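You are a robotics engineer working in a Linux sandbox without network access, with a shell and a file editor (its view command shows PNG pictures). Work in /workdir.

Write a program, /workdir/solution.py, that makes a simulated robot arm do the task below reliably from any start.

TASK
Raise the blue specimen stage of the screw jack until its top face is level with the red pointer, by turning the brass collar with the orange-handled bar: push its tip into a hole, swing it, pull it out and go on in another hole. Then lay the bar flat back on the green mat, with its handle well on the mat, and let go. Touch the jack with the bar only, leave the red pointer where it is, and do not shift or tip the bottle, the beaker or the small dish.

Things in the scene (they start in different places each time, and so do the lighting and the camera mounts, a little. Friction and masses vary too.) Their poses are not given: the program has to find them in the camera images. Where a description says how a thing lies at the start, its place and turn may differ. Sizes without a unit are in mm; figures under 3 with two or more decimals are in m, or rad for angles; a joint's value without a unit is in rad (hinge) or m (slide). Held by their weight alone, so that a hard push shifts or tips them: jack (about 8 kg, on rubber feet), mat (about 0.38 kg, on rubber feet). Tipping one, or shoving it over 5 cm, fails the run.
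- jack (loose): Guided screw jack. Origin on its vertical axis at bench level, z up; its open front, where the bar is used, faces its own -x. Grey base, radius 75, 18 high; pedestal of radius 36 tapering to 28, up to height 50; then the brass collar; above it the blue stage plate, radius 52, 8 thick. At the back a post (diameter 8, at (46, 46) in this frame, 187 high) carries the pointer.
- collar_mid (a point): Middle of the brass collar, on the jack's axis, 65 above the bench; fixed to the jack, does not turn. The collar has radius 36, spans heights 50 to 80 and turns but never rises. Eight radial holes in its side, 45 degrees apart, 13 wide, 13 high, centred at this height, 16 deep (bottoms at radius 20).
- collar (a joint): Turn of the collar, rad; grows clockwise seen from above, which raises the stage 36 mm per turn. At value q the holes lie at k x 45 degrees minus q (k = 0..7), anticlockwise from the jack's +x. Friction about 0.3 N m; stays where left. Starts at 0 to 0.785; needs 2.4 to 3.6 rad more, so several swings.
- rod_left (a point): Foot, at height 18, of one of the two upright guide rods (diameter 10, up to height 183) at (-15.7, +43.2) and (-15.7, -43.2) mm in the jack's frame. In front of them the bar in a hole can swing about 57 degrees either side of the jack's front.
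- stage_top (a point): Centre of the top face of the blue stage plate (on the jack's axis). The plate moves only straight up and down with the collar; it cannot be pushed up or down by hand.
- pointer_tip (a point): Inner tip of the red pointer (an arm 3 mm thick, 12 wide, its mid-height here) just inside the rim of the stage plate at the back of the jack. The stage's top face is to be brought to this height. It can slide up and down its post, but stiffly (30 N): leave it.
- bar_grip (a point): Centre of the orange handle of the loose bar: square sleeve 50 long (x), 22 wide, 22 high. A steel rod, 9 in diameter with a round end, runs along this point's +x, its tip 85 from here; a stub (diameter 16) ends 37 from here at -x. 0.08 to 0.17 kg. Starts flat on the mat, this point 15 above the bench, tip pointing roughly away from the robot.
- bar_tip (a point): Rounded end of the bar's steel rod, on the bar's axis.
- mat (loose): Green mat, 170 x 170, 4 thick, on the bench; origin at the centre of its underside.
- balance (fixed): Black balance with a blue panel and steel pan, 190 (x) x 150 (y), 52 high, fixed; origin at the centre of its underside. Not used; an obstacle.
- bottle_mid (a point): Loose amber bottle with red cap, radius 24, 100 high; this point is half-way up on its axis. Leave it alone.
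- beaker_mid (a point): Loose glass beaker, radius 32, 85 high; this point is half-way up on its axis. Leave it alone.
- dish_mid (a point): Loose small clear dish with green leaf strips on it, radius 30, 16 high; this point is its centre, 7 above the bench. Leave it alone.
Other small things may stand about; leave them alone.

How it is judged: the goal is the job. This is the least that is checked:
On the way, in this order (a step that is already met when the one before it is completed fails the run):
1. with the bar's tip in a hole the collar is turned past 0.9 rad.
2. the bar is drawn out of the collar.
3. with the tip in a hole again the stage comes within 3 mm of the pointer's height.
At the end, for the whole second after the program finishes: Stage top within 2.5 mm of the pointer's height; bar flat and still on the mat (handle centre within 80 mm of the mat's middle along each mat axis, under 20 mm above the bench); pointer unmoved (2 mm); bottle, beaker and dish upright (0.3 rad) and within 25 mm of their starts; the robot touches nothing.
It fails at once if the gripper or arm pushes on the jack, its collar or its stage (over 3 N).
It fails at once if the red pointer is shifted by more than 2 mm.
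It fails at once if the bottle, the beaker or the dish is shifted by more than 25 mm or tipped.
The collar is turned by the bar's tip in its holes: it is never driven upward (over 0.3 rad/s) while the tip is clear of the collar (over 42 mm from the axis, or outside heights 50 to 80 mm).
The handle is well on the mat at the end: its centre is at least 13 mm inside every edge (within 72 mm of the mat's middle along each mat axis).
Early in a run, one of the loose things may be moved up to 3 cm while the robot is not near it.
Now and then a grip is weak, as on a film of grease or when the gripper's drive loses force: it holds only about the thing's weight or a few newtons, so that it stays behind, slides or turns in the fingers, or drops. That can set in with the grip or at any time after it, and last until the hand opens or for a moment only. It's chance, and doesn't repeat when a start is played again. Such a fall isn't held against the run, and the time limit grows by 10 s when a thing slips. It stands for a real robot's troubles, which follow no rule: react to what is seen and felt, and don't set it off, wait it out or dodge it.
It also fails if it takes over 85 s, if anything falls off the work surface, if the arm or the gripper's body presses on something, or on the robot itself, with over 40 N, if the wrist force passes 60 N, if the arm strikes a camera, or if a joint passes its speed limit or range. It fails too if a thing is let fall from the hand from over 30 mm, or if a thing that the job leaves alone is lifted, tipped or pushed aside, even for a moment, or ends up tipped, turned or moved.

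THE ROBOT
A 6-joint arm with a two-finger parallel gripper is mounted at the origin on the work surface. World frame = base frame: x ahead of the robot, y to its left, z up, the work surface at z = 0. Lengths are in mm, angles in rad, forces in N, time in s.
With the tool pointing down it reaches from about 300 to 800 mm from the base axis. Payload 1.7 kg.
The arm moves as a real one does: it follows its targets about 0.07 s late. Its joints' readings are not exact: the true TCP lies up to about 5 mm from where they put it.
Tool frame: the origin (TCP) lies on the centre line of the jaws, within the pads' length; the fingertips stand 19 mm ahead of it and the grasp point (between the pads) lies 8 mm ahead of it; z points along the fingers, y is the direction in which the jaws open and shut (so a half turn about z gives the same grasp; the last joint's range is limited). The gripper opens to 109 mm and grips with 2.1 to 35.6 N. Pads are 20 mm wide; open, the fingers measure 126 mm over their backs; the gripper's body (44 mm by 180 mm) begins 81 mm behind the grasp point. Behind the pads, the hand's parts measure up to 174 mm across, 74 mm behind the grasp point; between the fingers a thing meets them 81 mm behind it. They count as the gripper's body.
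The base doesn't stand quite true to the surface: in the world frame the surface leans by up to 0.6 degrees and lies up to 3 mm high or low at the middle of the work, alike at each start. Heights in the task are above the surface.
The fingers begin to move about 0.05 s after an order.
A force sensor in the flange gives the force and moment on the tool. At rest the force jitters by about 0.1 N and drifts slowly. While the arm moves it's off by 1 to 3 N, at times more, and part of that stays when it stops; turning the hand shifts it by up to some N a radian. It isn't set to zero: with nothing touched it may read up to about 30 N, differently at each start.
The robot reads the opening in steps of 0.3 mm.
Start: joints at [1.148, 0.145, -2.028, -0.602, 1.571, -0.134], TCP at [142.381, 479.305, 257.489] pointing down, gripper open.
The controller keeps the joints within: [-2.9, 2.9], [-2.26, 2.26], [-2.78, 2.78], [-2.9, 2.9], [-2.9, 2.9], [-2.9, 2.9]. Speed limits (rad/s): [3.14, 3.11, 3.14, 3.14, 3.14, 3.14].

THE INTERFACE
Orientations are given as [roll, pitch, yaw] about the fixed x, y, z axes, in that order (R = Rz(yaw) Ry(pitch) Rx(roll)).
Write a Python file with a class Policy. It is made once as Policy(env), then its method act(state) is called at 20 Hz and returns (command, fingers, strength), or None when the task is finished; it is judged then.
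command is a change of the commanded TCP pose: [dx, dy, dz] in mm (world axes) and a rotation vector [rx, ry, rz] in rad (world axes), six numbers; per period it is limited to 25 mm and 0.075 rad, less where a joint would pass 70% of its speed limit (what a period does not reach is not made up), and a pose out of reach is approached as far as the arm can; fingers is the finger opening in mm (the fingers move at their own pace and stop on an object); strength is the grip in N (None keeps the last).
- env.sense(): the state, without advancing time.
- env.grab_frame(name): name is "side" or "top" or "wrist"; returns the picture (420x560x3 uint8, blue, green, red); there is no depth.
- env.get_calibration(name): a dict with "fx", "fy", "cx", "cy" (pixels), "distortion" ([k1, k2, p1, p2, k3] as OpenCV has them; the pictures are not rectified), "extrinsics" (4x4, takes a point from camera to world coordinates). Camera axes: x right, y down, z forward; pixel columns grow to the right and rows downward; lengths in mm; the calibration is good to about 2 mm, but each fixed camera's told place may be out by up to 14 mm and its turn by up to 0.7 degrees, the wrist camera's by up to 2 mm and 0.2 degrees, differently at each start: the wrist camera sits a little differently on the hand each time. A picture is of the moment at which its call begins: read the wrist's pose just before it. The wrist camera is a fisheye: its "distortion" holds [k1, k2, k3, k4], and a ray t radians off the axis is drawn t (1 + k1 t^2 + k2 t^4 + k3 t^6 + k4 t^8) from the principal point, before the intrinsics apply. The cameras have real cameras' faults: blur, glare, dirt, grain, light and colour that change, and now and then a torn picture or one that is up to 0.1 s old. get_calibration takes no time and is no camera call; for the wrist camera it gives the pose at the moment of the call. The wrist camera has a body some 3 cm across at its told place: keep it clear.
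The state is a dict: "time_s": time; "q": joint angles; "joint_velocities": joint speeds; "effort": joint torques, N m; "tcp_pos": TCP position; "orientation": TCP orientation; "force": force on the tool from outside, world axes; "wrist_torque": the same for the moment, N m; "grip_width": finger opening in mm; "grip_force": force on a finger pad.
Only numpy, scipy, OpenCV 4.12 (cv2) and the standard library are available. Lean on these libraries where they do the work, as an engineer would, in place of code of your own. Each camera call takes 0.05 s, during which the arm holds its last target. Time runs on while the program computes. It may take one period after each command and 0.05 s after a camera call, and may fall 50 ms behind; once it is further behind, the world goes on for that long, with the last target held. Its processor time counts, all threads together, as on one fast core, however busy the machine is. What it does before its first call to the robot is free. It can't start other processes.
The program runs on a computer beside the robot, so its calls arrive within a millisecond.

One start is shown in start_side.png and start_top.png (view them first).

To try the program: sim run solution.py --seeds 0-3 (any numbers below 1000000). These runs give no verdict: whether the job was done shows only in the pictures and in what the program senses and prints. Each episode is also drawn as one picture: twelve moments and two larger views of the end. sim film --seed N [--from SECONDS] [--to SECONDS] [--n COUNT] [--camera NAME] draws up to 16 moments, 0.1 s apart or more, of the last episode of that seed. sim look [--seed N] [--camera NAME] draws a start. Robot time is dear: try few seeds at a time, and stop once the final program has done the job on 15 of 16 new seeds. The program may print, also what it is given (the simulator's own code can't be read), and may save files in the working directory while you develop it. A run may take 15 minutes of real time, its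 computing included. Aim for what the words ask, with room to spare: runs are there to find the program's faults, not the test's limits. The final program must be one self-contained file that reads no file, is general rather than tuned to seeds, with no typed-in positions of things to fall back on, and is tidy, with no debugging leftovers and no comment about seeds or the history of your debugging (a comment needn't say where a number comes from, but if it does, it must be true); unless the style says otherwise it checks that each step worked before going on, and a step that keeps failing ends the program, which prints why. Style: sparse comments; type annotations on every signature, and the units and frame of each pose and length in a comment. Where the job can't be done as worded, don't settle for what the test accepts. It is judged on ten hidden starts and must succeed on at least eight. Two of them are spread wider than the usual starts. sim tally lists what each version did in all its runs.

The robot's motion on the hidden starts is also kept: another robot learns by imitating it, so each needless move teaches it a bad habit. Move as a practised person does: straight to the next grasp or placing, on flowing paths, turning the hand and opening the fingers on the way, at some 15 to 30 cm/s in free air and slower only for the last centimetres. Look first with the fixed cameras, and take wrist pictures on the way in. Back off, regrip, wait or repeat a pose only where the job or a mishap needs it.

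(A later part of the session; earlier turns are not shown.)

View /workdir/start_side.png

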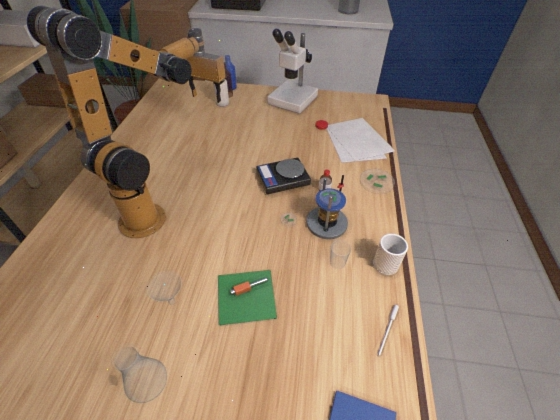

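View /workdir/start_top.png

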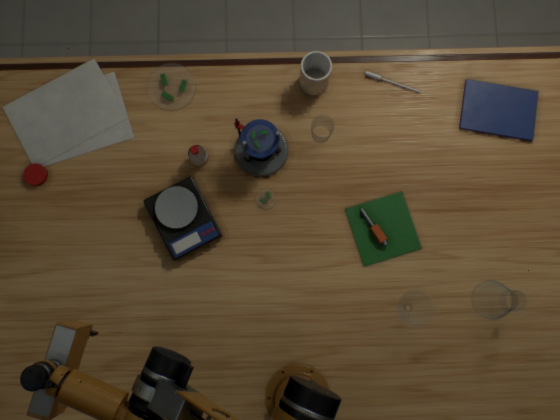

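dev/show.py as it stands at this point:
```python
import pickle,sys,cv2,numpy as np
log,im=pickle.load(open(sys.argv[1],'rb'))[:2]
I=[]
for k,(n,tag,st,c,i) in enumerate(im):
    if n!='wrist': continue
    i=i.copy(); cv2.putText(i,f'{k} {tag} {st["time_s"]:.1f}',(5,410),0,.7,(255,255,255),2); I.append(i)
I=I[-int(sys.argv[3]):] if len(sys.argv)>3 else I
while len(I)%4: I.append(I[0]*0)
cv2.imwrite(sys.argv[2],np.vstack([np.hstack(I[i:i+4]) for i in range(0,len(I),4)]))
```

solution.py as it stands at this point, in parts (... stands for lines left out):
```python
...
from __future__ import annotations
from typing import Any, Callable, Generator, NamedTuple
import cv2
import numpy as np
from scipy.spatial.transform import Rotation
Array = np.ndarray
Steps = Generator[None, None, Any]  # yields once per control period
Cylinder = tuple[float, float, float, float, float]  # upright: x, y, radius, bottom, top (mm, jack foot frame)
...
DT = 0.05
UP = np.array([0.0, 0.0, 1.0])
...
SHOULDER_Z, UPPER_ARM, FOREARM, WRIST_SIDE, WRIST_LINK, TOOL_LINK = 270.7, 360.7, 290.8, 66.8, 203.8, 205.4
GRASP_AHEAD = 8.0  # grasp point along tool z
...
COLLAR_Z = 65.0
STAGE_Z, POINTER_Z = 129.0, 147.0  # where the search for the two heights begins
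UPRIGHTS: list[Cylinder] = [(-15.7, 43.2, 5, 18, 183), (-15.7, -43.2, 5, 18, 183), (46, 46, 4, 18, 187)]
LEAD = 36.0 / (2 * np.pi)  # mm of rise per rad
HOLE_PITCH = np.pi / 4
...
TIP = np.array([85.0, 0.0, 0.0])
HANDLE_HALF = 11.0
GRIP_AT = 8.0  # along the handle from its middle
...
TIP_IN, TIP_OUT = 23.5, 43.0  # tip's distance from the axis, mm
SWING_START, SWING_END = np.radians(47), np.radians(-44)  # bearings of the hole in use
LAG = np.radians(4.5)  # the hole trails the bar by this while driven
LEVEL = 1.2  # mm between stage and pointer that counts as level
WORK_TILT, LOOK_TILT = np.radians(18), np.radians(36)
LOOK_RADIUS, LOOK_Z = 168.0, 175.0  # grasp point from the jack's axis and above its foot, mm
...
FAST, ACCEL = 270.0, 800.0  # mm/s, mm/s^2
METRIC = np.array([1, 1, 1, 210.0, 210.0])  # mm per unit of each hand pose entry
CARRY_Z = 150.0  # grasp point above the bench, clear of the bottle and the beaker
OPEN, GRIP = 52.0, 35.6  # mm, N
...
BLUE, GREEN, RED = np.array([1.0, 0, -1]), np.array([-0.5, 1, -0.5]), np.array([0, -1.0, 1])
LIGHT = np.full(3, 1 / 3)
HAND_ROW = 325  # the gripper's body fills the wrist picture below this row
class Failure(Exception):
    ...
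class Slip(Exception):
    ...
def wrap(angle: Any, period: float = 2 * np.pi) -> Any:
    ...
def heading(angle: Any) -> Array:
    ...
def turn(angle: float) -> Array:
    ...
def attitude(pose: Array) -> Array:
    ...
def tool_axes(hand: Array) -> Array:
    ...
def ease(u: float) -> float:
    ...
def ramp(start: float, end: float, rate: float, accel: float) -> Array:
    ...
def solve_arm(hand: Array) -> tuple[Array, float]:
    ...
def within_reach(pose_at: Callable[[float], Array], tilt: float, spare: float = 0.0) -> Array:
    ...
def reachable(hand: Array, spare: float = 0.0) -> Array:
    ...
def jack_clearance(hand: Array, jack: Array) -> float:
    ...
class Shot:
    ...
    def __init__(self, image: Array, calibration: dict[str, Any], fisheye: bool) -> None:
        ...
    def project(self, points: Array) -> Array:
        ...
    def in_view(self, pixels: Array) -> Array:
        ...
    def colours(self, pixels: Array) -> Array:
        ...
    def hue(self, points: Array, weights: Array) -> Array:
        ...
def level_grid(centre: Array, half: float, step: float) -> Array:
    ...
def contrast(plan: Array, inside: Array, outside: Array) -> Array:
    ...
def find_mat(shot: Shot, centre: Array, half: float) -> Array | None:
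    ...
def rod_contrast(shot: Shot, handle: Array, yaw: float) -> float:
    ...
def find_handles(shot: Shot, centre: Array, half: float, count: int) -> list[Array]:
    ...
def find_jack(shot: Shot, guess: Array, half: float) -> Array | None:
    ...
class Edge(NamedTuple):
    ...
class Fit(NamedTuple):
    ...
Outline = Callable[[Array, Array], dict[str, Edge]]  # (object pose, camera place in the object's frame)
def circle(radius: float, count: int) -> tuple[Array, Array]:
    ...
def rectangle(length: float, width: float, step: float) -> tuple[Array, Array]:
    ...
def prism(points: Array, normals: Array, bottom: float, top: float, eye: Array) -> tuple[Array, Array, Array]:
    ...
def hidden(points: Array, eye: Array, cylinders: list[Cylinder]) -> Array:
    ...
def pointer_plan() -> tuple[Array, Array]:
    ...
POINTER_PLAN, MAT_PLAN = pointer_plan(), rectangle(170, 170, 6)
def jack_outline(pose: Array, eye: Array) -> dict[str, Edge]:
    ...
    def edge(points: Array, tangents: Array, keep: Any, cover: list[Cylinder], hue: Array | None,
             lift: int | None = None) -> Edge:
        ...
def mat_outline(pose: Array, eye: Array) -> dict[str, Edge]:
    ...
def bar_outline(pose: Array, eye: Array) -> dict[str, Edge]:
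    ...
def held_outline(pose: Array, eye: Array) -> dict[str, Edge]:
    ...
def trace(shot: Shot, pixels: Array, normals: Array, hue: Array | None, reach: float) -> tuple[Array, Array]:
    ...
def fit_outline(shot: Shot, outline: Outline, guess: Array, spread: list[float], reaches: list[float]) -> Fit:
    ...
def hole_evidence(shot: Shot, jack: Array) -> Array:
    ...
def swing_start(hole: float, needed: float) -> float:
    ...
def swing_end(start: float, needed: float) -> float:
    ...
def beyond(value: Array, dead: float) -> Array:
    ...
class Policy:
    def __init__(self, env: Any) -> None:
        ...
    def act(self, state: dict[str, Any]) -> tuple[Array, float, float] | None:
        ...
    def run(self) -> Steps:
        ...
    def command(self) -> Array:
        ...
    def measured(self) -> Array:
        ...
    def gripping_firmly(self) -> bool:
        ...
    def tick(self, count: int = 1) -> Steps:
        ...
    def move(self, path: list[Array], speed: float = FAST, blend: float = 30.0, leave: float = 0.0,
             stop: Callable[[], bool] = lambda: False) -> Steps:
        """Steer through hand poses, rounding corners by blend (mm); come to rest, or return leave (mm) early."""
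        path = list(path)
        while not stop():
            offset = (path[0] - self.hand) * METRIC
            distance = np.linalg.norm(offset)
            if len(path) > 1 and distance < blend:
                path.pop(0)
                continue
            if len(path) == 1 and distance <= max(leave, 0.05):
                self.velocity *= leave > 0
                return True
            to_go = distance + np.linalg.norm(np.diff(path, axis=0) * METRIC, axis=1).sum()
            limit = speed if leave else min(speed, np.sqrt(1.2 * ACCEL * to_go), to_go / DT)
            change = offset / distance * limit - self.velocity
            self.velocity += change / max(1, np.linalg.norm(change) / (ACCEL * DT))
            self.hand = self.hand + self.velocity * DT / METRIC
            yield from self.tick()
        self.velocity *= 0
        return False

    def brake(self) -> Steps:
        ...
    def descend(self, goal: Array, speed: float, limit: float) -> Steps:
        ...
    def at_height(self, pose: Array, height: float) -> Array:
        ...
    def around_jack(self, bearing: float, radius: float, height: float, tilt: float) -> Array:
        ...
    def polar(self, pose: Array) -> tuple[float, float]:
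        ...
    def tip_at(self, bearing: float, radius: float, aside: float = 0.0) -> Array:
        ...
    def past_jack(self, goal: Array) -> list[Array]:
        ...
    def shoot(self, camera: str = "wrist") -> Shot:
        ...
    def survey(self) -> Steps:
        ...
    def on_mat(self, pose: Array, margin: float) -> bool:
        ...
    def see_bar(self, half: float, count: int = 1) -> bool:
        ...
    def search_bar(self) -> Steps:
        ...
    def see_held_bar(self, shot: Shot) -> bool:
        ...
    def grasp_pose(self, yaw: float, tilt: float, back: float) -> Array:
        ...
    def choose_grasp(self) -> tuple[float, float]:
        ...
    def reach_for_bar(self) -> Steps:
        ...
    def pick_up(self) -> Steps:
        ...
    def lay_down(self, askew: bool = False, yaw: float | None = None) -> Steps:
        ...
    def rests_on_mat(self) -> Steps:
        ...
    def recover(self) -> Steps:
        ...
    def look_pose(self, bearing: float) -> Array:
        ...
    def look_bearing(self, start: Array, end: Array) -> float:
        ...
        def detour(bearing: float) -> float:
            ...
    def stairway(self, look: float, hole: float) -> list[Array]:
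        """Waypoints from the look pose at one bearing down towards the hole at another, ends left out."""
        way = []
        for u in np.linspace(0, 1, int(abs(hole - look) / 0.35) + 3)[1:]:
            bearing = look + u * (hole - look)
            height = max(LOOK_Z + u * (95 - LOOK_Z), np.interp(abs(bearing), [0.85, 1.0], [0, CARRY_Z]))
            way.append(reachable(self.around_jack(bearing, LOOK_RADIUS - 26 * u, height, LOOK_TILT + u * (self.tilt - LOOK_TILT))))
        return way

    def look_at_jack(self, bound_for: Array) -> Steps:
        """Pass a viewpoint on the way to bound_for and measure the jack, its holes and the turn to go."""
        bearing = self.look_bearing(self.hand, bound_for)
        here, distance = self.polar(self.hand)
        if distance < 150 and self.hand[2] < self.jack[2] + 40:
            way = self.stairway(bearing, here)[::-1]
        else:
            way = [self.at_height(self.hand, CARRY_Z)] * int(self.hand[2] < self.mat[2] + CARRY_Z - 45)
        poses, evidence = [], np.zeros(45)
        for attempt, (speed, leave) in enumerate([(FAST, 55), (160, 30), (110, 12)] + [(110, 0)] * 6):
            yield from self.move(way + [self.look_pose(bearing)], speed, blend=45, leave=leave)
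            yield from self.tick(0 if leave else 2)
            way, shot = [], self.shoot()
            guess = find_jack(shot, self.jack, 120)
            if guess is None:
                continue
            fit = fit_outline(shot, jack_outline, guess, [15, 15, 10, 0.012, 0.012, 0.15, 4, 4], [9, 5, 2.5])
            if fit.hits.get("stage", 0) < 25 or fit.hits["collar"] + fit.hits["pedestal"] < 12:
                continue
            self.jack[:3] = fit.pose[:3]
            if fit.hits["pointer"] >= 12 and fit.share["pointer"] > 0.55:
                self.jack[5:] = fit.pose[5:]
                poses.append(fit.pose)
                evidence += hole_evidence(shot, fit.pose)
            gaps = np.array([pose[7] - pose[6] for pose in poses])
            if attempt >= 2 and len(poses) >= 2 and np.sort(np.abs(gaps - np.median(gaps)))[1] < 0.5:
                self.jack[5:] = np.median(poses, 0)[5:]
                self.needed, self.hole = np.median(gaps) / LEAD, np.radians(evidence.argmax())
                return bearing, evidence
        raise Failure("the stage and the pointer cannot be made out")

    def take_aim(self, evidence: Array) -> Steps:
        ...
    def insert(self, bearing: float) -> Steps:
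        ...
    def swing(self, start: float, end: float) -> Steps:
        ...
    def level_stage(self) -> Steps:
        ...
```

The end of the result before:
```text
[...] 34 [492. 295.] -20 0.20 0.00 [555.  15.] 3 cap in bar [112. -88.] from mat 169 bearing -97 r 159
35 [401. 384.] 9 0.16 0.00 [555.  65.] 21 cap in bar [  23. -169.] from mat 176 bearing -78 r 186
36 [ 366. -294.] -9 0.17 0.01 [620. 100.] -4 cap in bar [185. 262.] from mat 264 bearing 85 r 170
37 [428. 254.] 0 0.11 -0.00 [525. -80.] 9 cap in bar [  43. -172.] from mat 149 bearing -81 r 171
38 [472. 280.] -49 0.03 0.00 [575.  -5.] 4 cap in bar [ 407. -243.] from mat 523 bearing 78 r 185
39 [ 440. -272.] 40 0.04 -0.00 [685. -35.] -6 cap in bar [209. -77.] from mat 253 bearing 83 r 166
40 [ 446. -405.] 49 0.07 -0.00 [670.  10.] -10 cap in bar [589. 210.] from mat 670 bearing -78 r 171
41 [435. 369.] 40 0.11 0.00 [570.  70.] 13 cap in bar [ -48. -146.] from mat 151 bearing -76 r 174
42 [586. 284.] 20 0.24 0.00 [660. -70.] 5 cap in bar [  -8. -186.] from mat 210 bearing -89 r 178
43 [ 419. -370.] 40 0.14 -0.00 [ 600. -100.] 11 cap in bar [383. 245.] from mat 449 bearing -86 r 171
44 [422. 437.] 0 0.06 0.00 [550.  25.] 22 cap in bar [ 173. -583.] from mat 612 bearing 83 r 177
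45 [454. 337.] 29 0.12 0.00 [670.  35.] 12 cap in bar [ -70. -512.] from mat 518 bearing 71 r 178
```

```bash
cd /workdir; cat > dev/go.sh <<'E'
cd /workdir; cat solution.py dev/wrap.py $2 > dev/run.py; sim run dev/run.py --seeds $1
E
bash dev/go.sh 22
```

```text
seed 22: ran (19.9 s)
  peaks (forces smoothed over 0.04 s; joint_speed as a share of its limit): {'wrist_N': 15.39, 'joint_speed': 0.47}
  printed:
      0.0-  3.8 pick_up bar [438.2 273.7   9.7  -0.1   0.  -21.6] mat [416.3 273.3  -1.3] held [-8.  -0.  -5.6] tilt 18 None
      3.8-  5.5 look_at_jack at -35 jack [652.7   1.6  55.7   0.    0.    4.5 128.9 147.1] gap 18.23 hole 24
      7.2-  7.3 take_aim err 0.0 jack [651.8   5.3  57.1] held [-7.9 -0.1 -5.6  0.   0.3  0.1]
      7.3-  8.0 insert 24.0 -> 24.0 lift -0.0
      8.0- 10.2 swing 24.0 -> -44.0 lift -0.0
     12.0- 12.1 take_aim err 0.0 jack [651.7   5.7  57.3] held [-7.9 -0.2 -5.6  0.   0.4  0.1]
     12.1- 12.7 insert 46.0 -> 46.0 lift -0.3
     12.7- 15.3 swing 46.0 -> -44.0 lift -0.3
     16.4- 16.6 take_aim err 0.0 jack [651.2   4.7  58.4] held [-7.9 -0.3 -5.6  0.  -0.2 -0.1]
     16.6- 17.1 insert 1.0 -> 1.0 lift -0.3
     17.1- 18.6 swing 1.0 -> -23.3 lift -0.3
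    Traceback (most recent call last):
      File "/workdir/dev/run.py", line 994, in act
        try: r=super().act(st)
               ~~~~~~~~~~~^^^^
      File "/workdir/dev/run.py", line 502, in act
        next(self.steps)
        ~~~~^^^^^^^^^^^^
      File "/workdir/dev/run.py", line 517, in run
        yield from self.level_stage()
      File "/workdir/dev/run.py", line 935, in level_stage
        look, evidence = yield from self.look_at_jack(bound_for)
                         ^^^^^^^^^^^^^^^^^^^^^^^^^^^^^^^^^^^^^^^
      File "/workdir/dev/run.py", line 980, in g
        try: r=yield from f(*a,**k)
               ^^^^^^^^^^^^^^^^^^^^
      File "/workdir/dev/run.py", line 853, in look_at_jack
        bearing = self.look_bearing(self.hand, bound_for)
      File "/workdir/dev/run.py", line 840, in look_bearing
        return min(np.radians(np.arange(-100, 101, 5)), key=detour)
      File "/workdir/dev/run.py", line 838, in detour
        way = np.linalg.norm((pose - start)[:2]) + np.linalg.norm((pose - end)[:2])
                                                                   ~~~~~^~~~~
    ValueError: operands could not be broadcast together with shapes (5,) (6,) 
    
    data/r_1799216913_651.pkl
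seed 22 drawn, picture: /workdir/pics/film_6_22.png
1 run
```

```bash
cd /workdir; wc -l solution.py; sed -i 's/np.linalg.norm((pose - start)\[:2\]) + np.linalg.norm((pose - end)\[:2\])/np.linalg.norm(pose[:2] - start[:2]) + np.linalg.norm(pose[:2] - end[:2])/' solution.py
python3 -c "import matplotlib; print(matplotlib.__version__)"
cat > dev/plot.py <<'E'
import sys,pickle; sys.path.insert(0,'.')
from solution import *
log,im,fits=pickle.load(open(sys.argv[1],'rb'))
t=np.array([l['time_s'] for l in log]); C=np.array([l['cmd'] for l in log])
M=[]
for l in log:
    p=np.r_[l['tcp_pos'],l['orientation'][2],-l['orientation'][1]]; p[:3]+=8*tool_axes(p)[:,2]; M.append(p)
M=np.array(M); F=np.array([(l['force']-log[0]['force'])@turn(l['cmd'][3]) for l in log])
E=np.array([(m[:3]-c[:3])@turn(c[3]) for m,c in zip(M[1:],C[:-1])]); E=np.vstack([E[:1],E])
V=np.r_[0,np.linalg.norm(np.diff(M[:,:3],axis=0),axis=1)/np.diff(t)]
rows=[('force along/left/up',F,-20,20),('meas-cmd',E,-6,6),('speed, z',np.c_[V,M[:,2]],0,350),('grip F, width',np.array([[l['grip_force'],l['grip_width']] for l in log]),0,60),('yaw tilt deg',M[:,3:]*57.3,-90,90)]
W=2000;H=260; out=[]
for name,Y,lo,hi in rows:
    I=np.full((H,W,3),255,np.uint8); X=t/t[-1]*(W-10)
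    for s in range(int(t[-1])+1): x=int(s/t[-1]*(W-10)); cv2.line(I,(x,0),(x,H),(225,)*3); cv2.putText(I,str(s),(x,H-4),0,.4,(0,0,0))
    for v in np.linspace(lo,hi,5): y=int((hi-v)/(hi-lo)*(H-1)); cv2.line(I,(0,y),(W,y),(210,)*3); cv2.putText(I,'%g'%v,(0,y),0,.4,(0,0,0))
    for k in range(Y.shape[1]): cv2.polylines(I,[np.c_[X,np.clip((hi-Y[:,k])/(hi-lo),0,1)*(H-1)].astype(np.int32)],False,[(0,0,255),(0,150,0),(255,0,0)][k],1,cv2.LINE_AA)
    for i in range(1,len(log)):
        if log[i]['tag']!=log[i-1]['tag'] and name[0]=='g': cv2.putText(I,log[i]['tag'][:6],(int(X[i]),30+i%3*12),0,.4,(0,0,0))
    cv2.putText(I,name,(40,14),0,.5,(0,0,0)); out.append(I)
cv2.imwrite('m.png',np.vstack(out))
E
python3 dev/plot.py data/r_1799216913_651.pkl; python3 dev/show.py data/r_1799216913_651.pkl z.png
```

View /workdir/m.png

View /workdir/z.png

```text
964 solution.py
Traceback (most recent call last):
  File "<string>", line 1, in <module>
    import matplotlib; print(matplotlib.__version__)
    ^^^^^^^^^^^^^^^^^
ModuleNotFoundError: No module named 'matplotlib'
```

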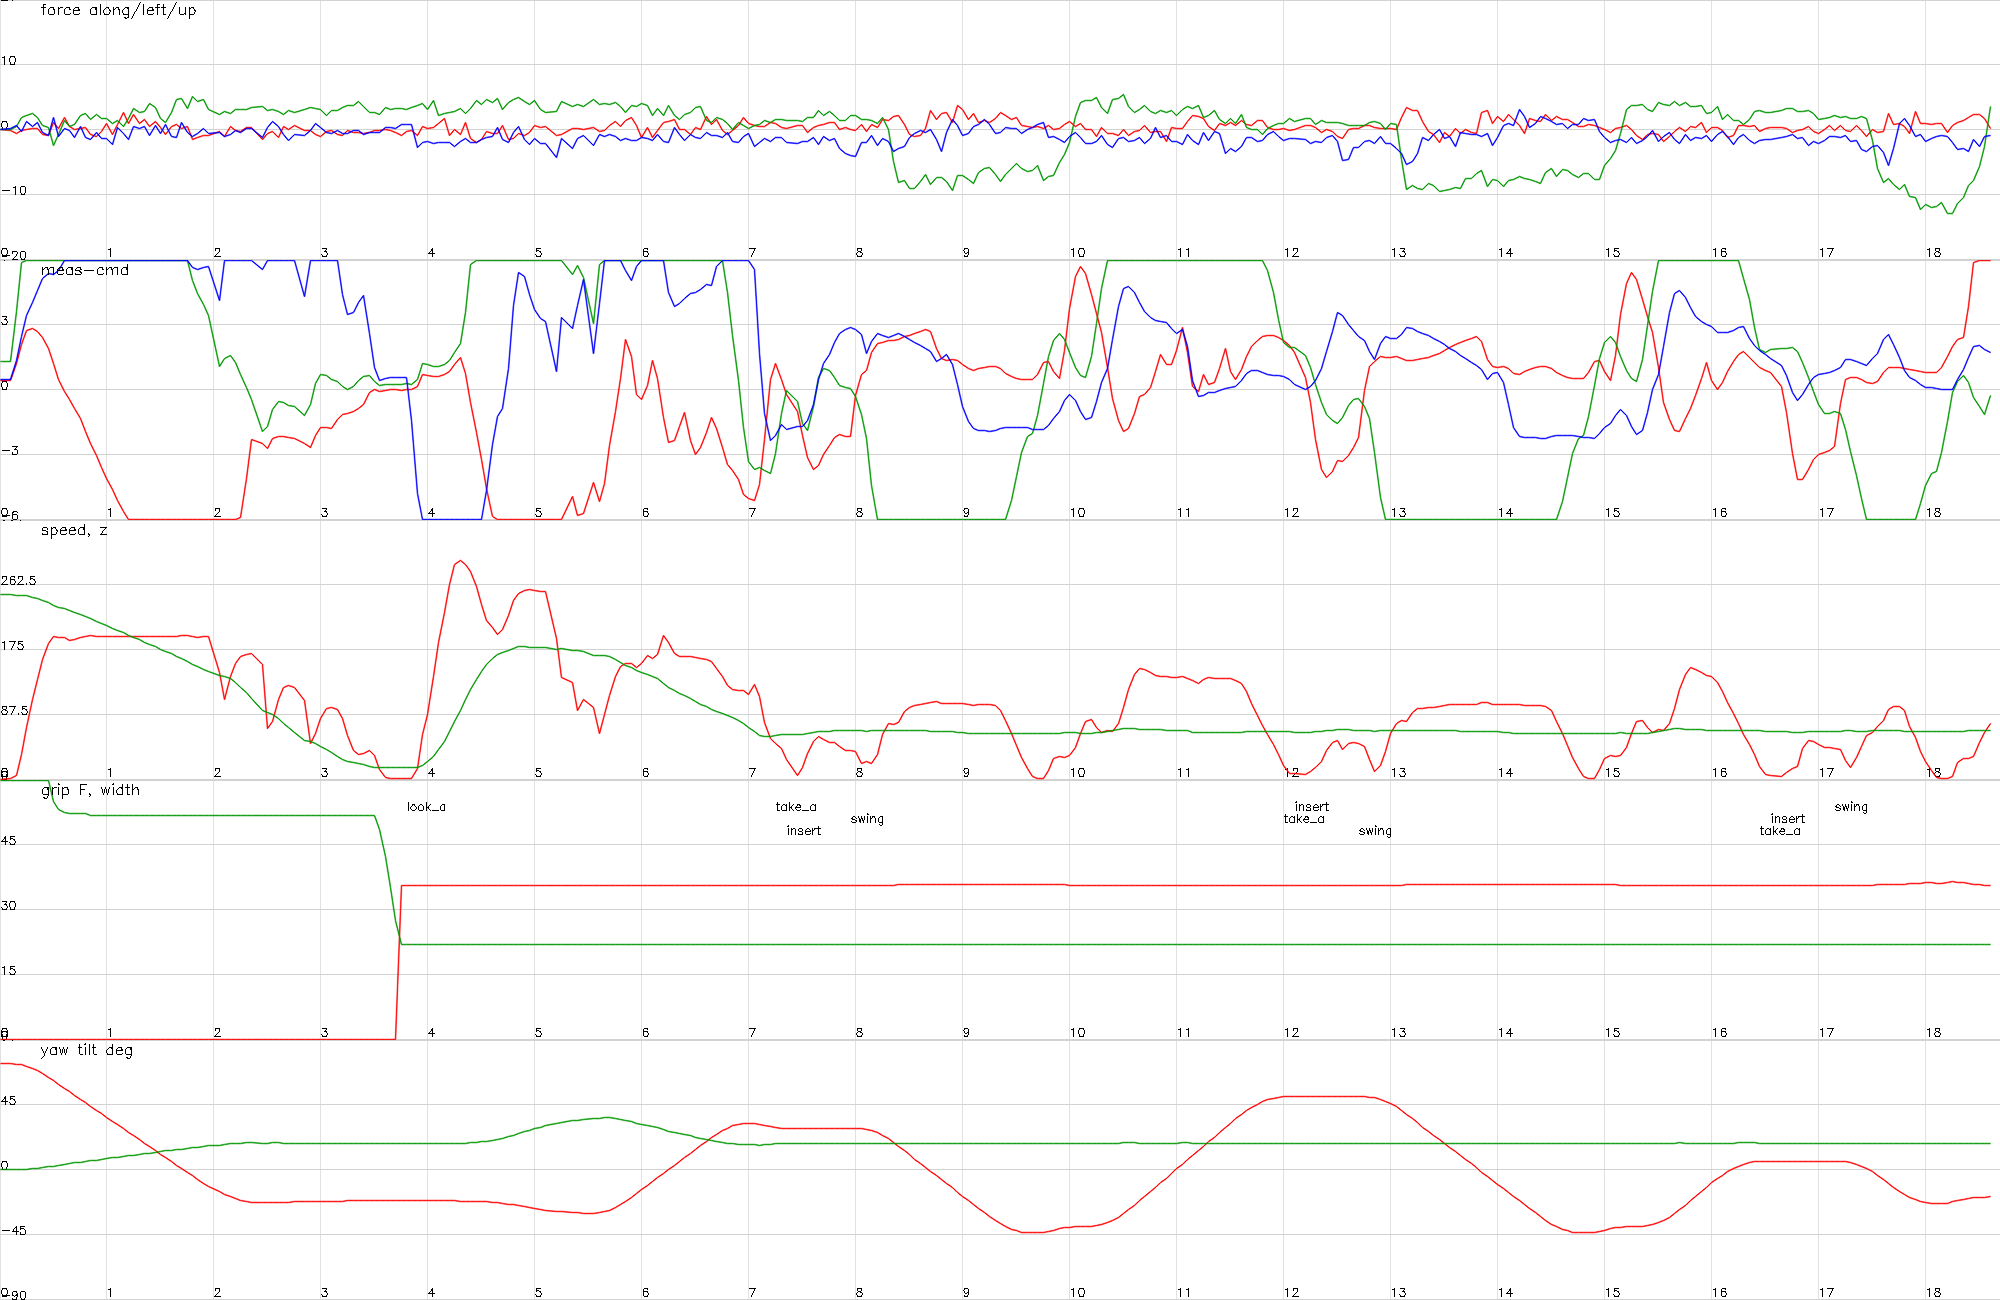

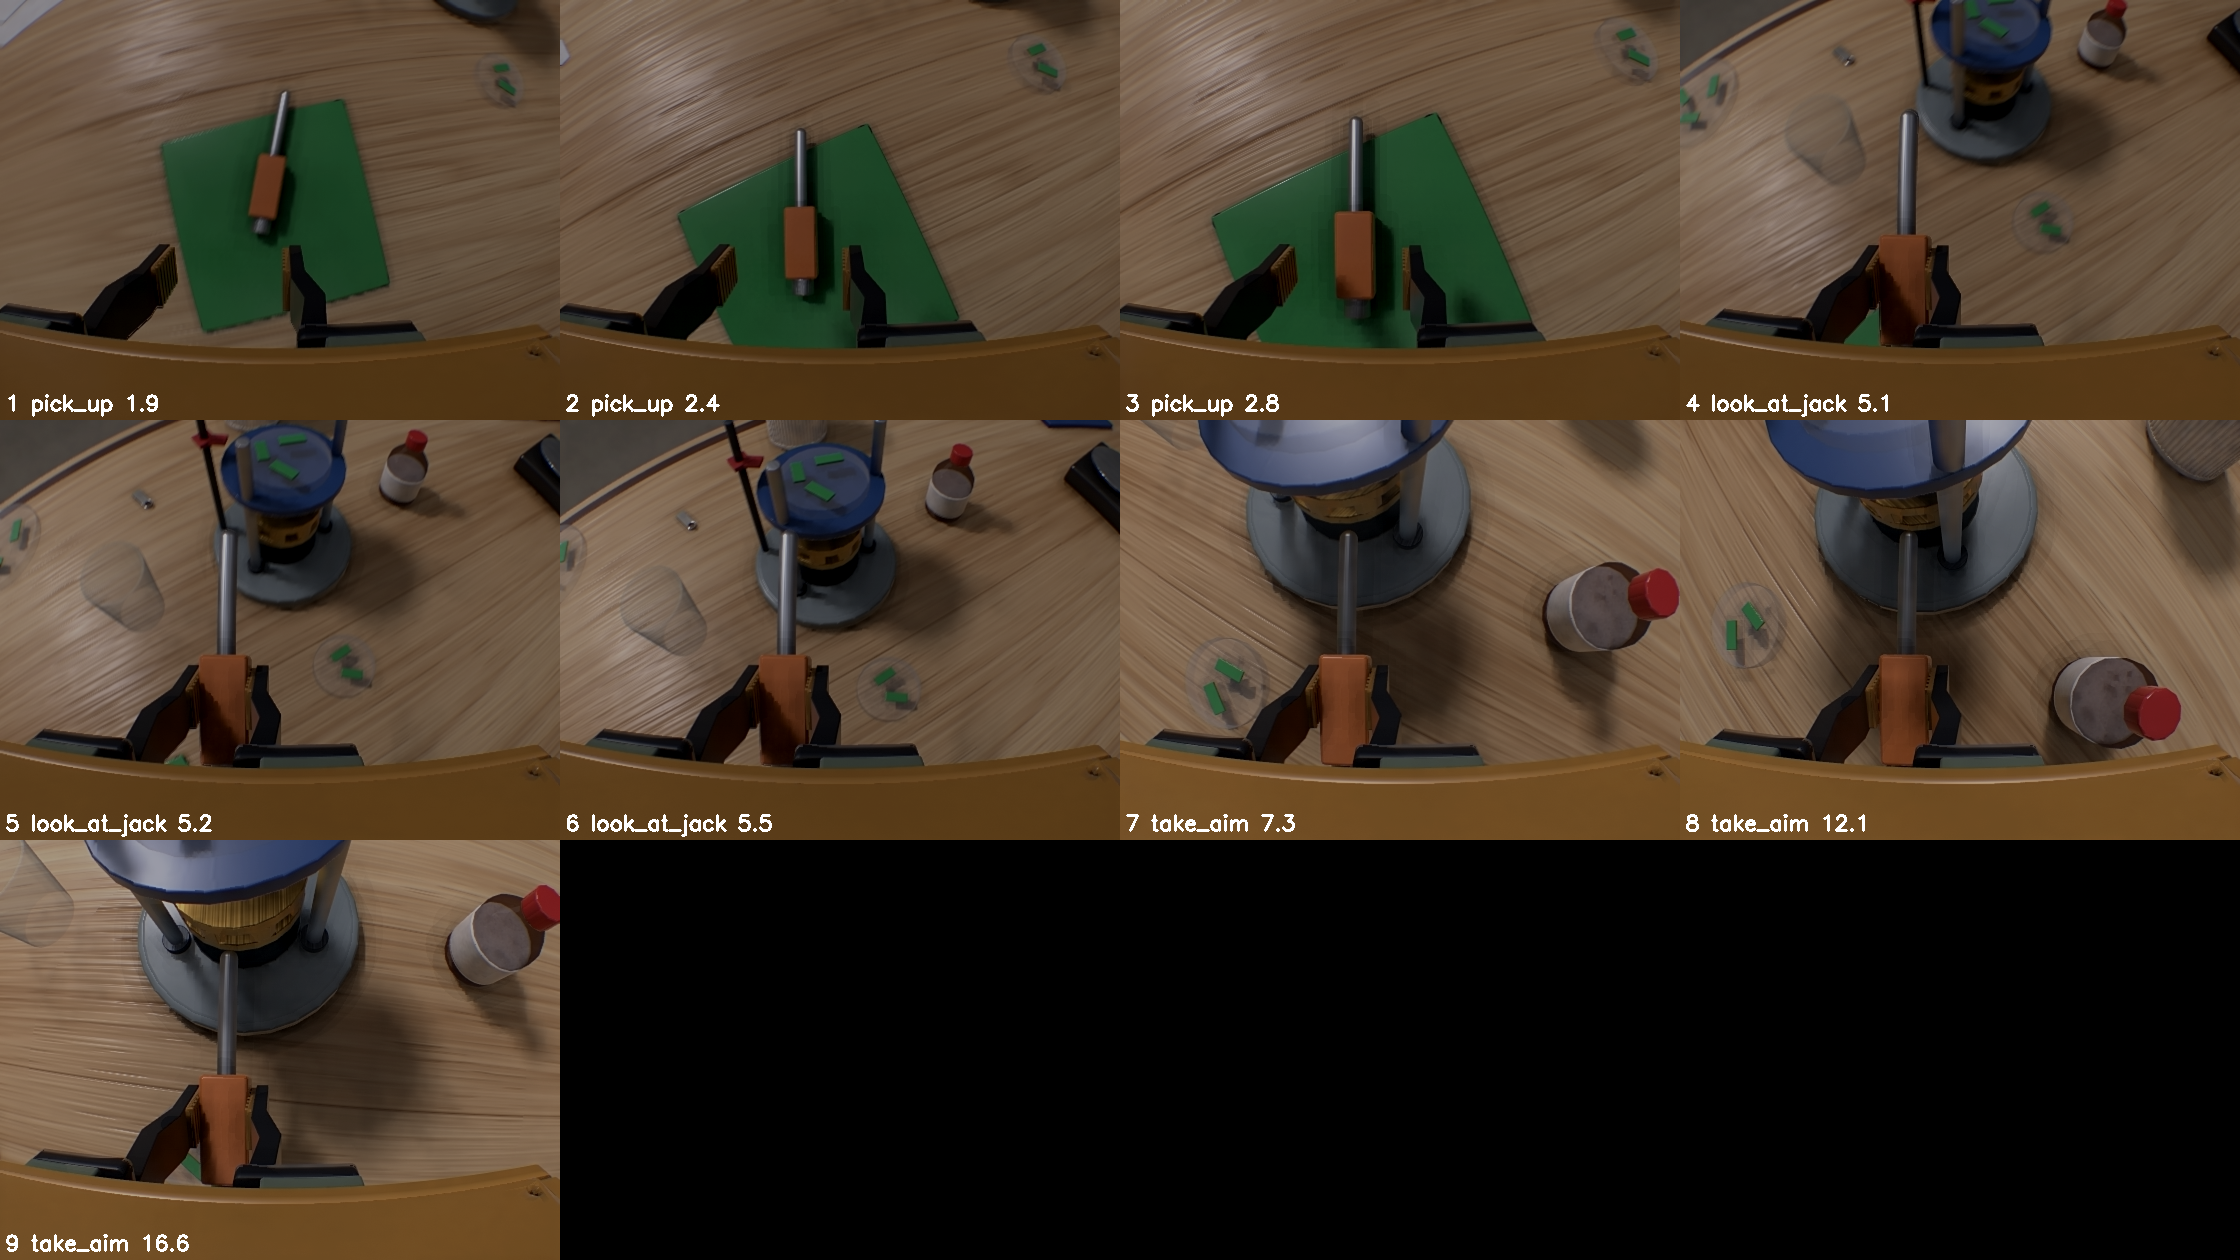

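```bash
cd /workdir; python3 - <<'E'
s=open('solution.py').read()
s=s.replace('''            limit = speed if leave else min(speed, np.sqrt(1.2 * ACCEL * to_go), to_go / DT)
''','''            limit = speed if leave else min(speed, np.sqrt(ACCEL * to_go), to_go / DT)
            if len(path) > 1:
                onward = (path[1] - path[0]) * METRIC
                bend = np.linalg.norm(onward / (np.linalg.norm(onward) + 1e-9) - offset / distance)
                limit = min(limit, np.sqrt(ACCEL * (blend / (bend + 1e-3) + distance - blend)))
''')
s=s.replace("bearing = look + u * (hole - look)","bearing = look + np.sin(u * np.pi / 2) * (hole - look)")
s=s.replace("int(abs(hole - look) / 0.35) + 3","int(abs(hole - look) / 0.25) + 3")
s=s.replace("[(FAST, 55), (160, 30), (110, 12)]","[(FAST, 42), (140, 22), (100, 8)]")
open('solution.py','w').write(s)
E
bash dev/go.sh 12; bash dev/go.sh 14;  bash dev/go.sh 37
```

```text
seed 12: ran (83.37 s, 0.27 s of it while the program computed)
  peaks (forces smoothed over 0.04 s; joint_speed as a share of its limit): {'wrist_N': 6.66, 'joint_speed': 0.6}
  printed:
      0.0-  4.5 pick_up bar [532.1 433.9  12.   -0.1   0.  -36.3] mat [527.4 422.1   1. ] held [-7.9 -0.  -4.3] tilt 10 None
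      4.5-  6.4 look_at_jack at -65 jack [487.3 113.2  56.    0.    0.  -14.2 131.7 149.4] gap 17.78 hole 32
    9.3 s: the bar has moved in the fingers
      9.7- 14.4 lay_down 
      9.3- 14.4 recover 
     14.4- 15.8 pick_up bar [511.8 417.5  11.4  -0.1   0.   18.1] mat [527.2 422.4   0.4] held [-8.  -0.  -3.6] tilt 7 None
     15.8- 18.2 look_at_jack at -65 jack [487.5 114.6  57.7   0.    0.  -14.4 131.6 149.5] gap 17.66 hole 33
    21.3 s: the bar has moved in the fingers
     21.7- 26.4 lay_down 
     21.3- 26.4 recover 
     26.4- 27.8 pick_up bar [512.8 417.9  11.6  -0.1   0.   18.6] mat [527.4 422.3   0.6] held [-8.1 -0.  -3.9] tilt 7 None
    28.0 s: grip 18 N at 22 mm
     28.2- 29.8 lay_down 
     28.0- 29.8 recover 
     29.8- 31.2 pick_up bar [512.1 418.   12.   -0.    0.   18.2] mat [527.3 422.3   1. ] held [-8.  -0.  -3.9] tilt 7 None
     31.2- 33.5 look_at_jack at -65 jack [487.  113.5  56.6   0.    0.  -14.3 131.8 149.2] gap 17.82 hole 33
    36.6 s: the bar has moved in the fingers
     37.1- 41.8 lay_down 
     36.6- 41.8 recover 
     41.8- 43.2 pick_up bar [513.1 417.9  11.6  -0.1   0.   18.5] mat [527.3 422.3   0.6] held [-8.1 -0.  -3.9] tilt 7 None
     43.2- 45.5 look_at_jack at -65 jack [487.5 114.5  57.8   0.    0.  -14.2 131.  149.3] gap 17.70 hole 33
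    48.6 s: the bar has moved in the fingers
     49.1- 53.8 lay_down 
     48.6- 53.8 recover 
     53.8- 55.1 pick_up bar [512.9 417.8  11.6  -0.1   0.   18.8] mat [527.3 422.2   0.6] held [-8.  -0.  -3.9] tilt 7 None
    55.3 s: grip 12 N at 22 mm
     55.6- 57.0 search_bar bar [515.1 419.5  11.6  -0.    0.   19.5] mat [526.5 422.    0.6] held [-8.  -0.  -3.9] tilt 7 None
     55.3- 57.0 recover 
     57.0- 59.3 pick_up bar [513.5 419.3  12.1  -0.2   0.   18.5] mat [526.9 422.2   1.1] held [-8.1 -0.  -3.8] tilt 7 None
     59.3- 61.7 look_at_jack at -65 jack [487.5 114.5  57.6   0.    0.  -14.4 131.2 149.2] gap 17.73 hole 33
    64.8 s: the bar has moved in the fingers
     65.3- 70.0 lay_down 
     64.8- 70.0 recover 
     70.0- 71.3 pick_up bar [512.2 417.7  11.5  -0.2   0.   18.5] mat [527.2 422.3   0.5] held [-8.1 -0.  -3.9] tilt 7 None
     71.3- 73.7 look_at_jack at -65 jack [487.4 114.2  57.2   0.    0.  -14.9 132.1 149.6] gap 17.69 hole 33
    76.8 s: the bar has moved in the fingers
     77.3- 82.0 lay_down 
     76.8- 82.0 recover 
    Stopped: the bar keeps slipping
    data/r_1799217002_487.pkl
seed 12 drawn, picture: /workdir/pics/film_7_12.png
1 run
seed 14: ran (24.85 s)
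  peaks (forces smoothed over 0.04 s; joint_speed as a share of its limit): {'wrist_N': 15.82, 'joint_speed': 0.46}
  printed:
      0.0-  5.3 pick_up bar [ 510.  -271.     8.9    0.1   -0.    63.6] mat [ 471.4 -294.7   -2.1] held [-8.8 -0.  -4.9] tilt 18 None
      5.3-  7.2 look_at_jack at 30 jack [682.4 -72.6  54.1   0.    0.   12.1 132.1 149. ] gap 16.97 hole 17
      8.3-  8.4 take_aim err 0.0 jack [681.3 -75.   57.5] held [-8.9 -0.6 -4.9  0.  -0.1  0.2]
      8.4-  9.0 insert 17.0 -> 17.0 lift 0.0
      9.0- 11.1 swing 17.0 -> -44.0 lift 0.0
     12.9- 13.1 take_aim err 1.0 jack [681.4 -74.5  57.2] held [-8.9 -0.8 -4.9  0.  -0.   0.2]
     13.1- 13.7 insert 47.0 -> 47.0 lift 0.0
     13.7- 16.2 swing 47.0 -> -38.8 lift 0.0
     17.4- 17.4 take_aim err -0.2 jack [681.  -75.3  58. ] held [-8.8 -0.7 -4.9  0.  -0.3  0.2]
     17.4- 18.1 insert 6.0 -> 6.0 lift 0.0
     18.1- 19.5 swing 6.0 -> -16.9 lift 0.0
     19.5- 20.6 look_at_jack at 15 jack [682.2 -73.2  55.6   0.    0.   13.7 147.2 147.9] gap 0.70 hole 36
     20.6- 23.4 lay_down 
     23.4- 23.5 rests_on_mat bar [ 457.4 -301.1    7.6    0.     0.    29.5] mat [ 471.1 -293.7   -3.4] held [-8.8 -0.7 -4.9] tilt 18 True
    data/r_1799217120_682.pkl
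seed 14 drawn, picture: /workdir/pics/film_8_14.png
1 run
seed 37: stopped at 85.00 s: out of time (85.0 s, 0.35 s of it while the program computed)
  peaks (forces smoothed over 0.04 s; joint_speed as a share of its limit): {'wrist_N': 12.58, 'joint_speed': 0.61}
  printed:
      0.0-  3.6 pick_up bar [431.9 279.    8.4   0.    0.   -4.1] mat [406.  241.8  -2.6] held [-8.5 -0.  -6.3] tilt 18 None
      3.6-  6.0 look_at_jack at -60 jack [511.  -55.7  55.4   0.    0.    2.  131.6 148.1] gap 16.49 hole 9
    8.5 s: the bar has moved in the fingers
      8.9- 13.4 lay_down 
      8.5- 13.4 recover 
     13.4- 14.8 pick_up bar [390.5 239.7   8.6  -0.1   0.   10.7] mat [405.5 242.2  -2.4] held [-8.5 -0.  -5.7] tilt 14 None
     14.8- 16.8 look_at_jack at -55 jack [510.9 -56.   55.9   0.    0.    1.4 132.5 148.5] gap 16.02 hole 36
    19.9 s: the bar has moved in the fingers
     20.4- 25.1 lay_down 
     19.9- 25.1 recover 
     25.1- 26.4 pick_up bar [388.6 239.4   9.   -0.1   0.   36.5] mat [401.1 248.   -2. ] held [-8.4 -0.  -5.3] tilt 14 None
     26.4- 28.6 look_at_jack at -50 jack [511.1 -55.7  56.    0.    0.    1.3 130.4 146.3] gap 15.94 hole 6
    31.1 s: the bar has moved in the fingers
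     31.5- 36.0 lay_down 
     31.1- 36.0 recover 
     36.0- 37.3 pick_up bar [385.6 246.7   8.5  -0.2   0.    6.8] mat [401.3 247.7  -2.5] held [-8.5 -0.  -5.8] tilt 14 None
     37.3- 39.2 look_at_jack at -50 jack [511.2 -55.9  55.6   0.    0.    1.3 131.  147.5] gap 15.89 hole 42
    42.5 s: the bar has moved in the fingers
     42.9- 47.7 lay_down 
     42.5- 47.7 recover 
     47.7- 49.1 pick_up bar [383.9 244.6   9.   -0.1   0.   42.3] mat [395.5 254.4  -2. ] held [-8.4 -0.  -5.3] tilt 14 None
     49.1- 51.4 look_at_jack at -50 jack [511.  -55.9  55.8   0.    0.    1.  130.2 146. ] gap 15.80 hole 7
    53.8 s: the bar has moved in the fingers
     54.3- 58.8 lay_down 
     53.8- 58.8 recover 
     58.8- 60.1 pick_up bar [380.  252.9   8.3  -0.2   0.    7.4] mat [395.7 253.9  -2.7] held [-8.6 -0.  -6. ] tilt 14 None
     60.1- 62.1 look_at_jack at -50 jack [511.6 -56.7  54.4   0.    0.    1.3 130.7 147.4] gap 15.98 hole 32
    65.1 s: the bar has moved in the fingers
     65.5- 70.2 lay_down 
     65.1- 70.2 recover 
     70.2- 71.6 pick_up bar [378.8 252.3   9.   -0.1   0.   32.5] mat [391.9 260.   -2. ] held [-8.4 -0.  -5.5] tilt 15 None
     71.6- 73.8 look_at_jack at -50 jack [511.1 -56.3  55.3   0.    0.    1.3 130.3 147.5] gap 15.90 hole 6
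    76.3 s: the bar has moved in the fingers
     76.7- 81.2 lay_down 
     76.3- 81.2 recover 
     81.2- 82.6 pick_up bar [376.5 258.7   8.6  -0.2   0.    6.7] mat [392.  259.7  -2.4] held [-8.5 -0.  -5.8] tilt 14 None
     82.6- 84.7 look_at_jack at -50 jack [511.3 -56.4  55.2   0.    0.    1.1 131.  147.2] gap 15.79 hole 38
seed 37 drawn, picture: /workdir/pics/film_9_37.png
1 run
```

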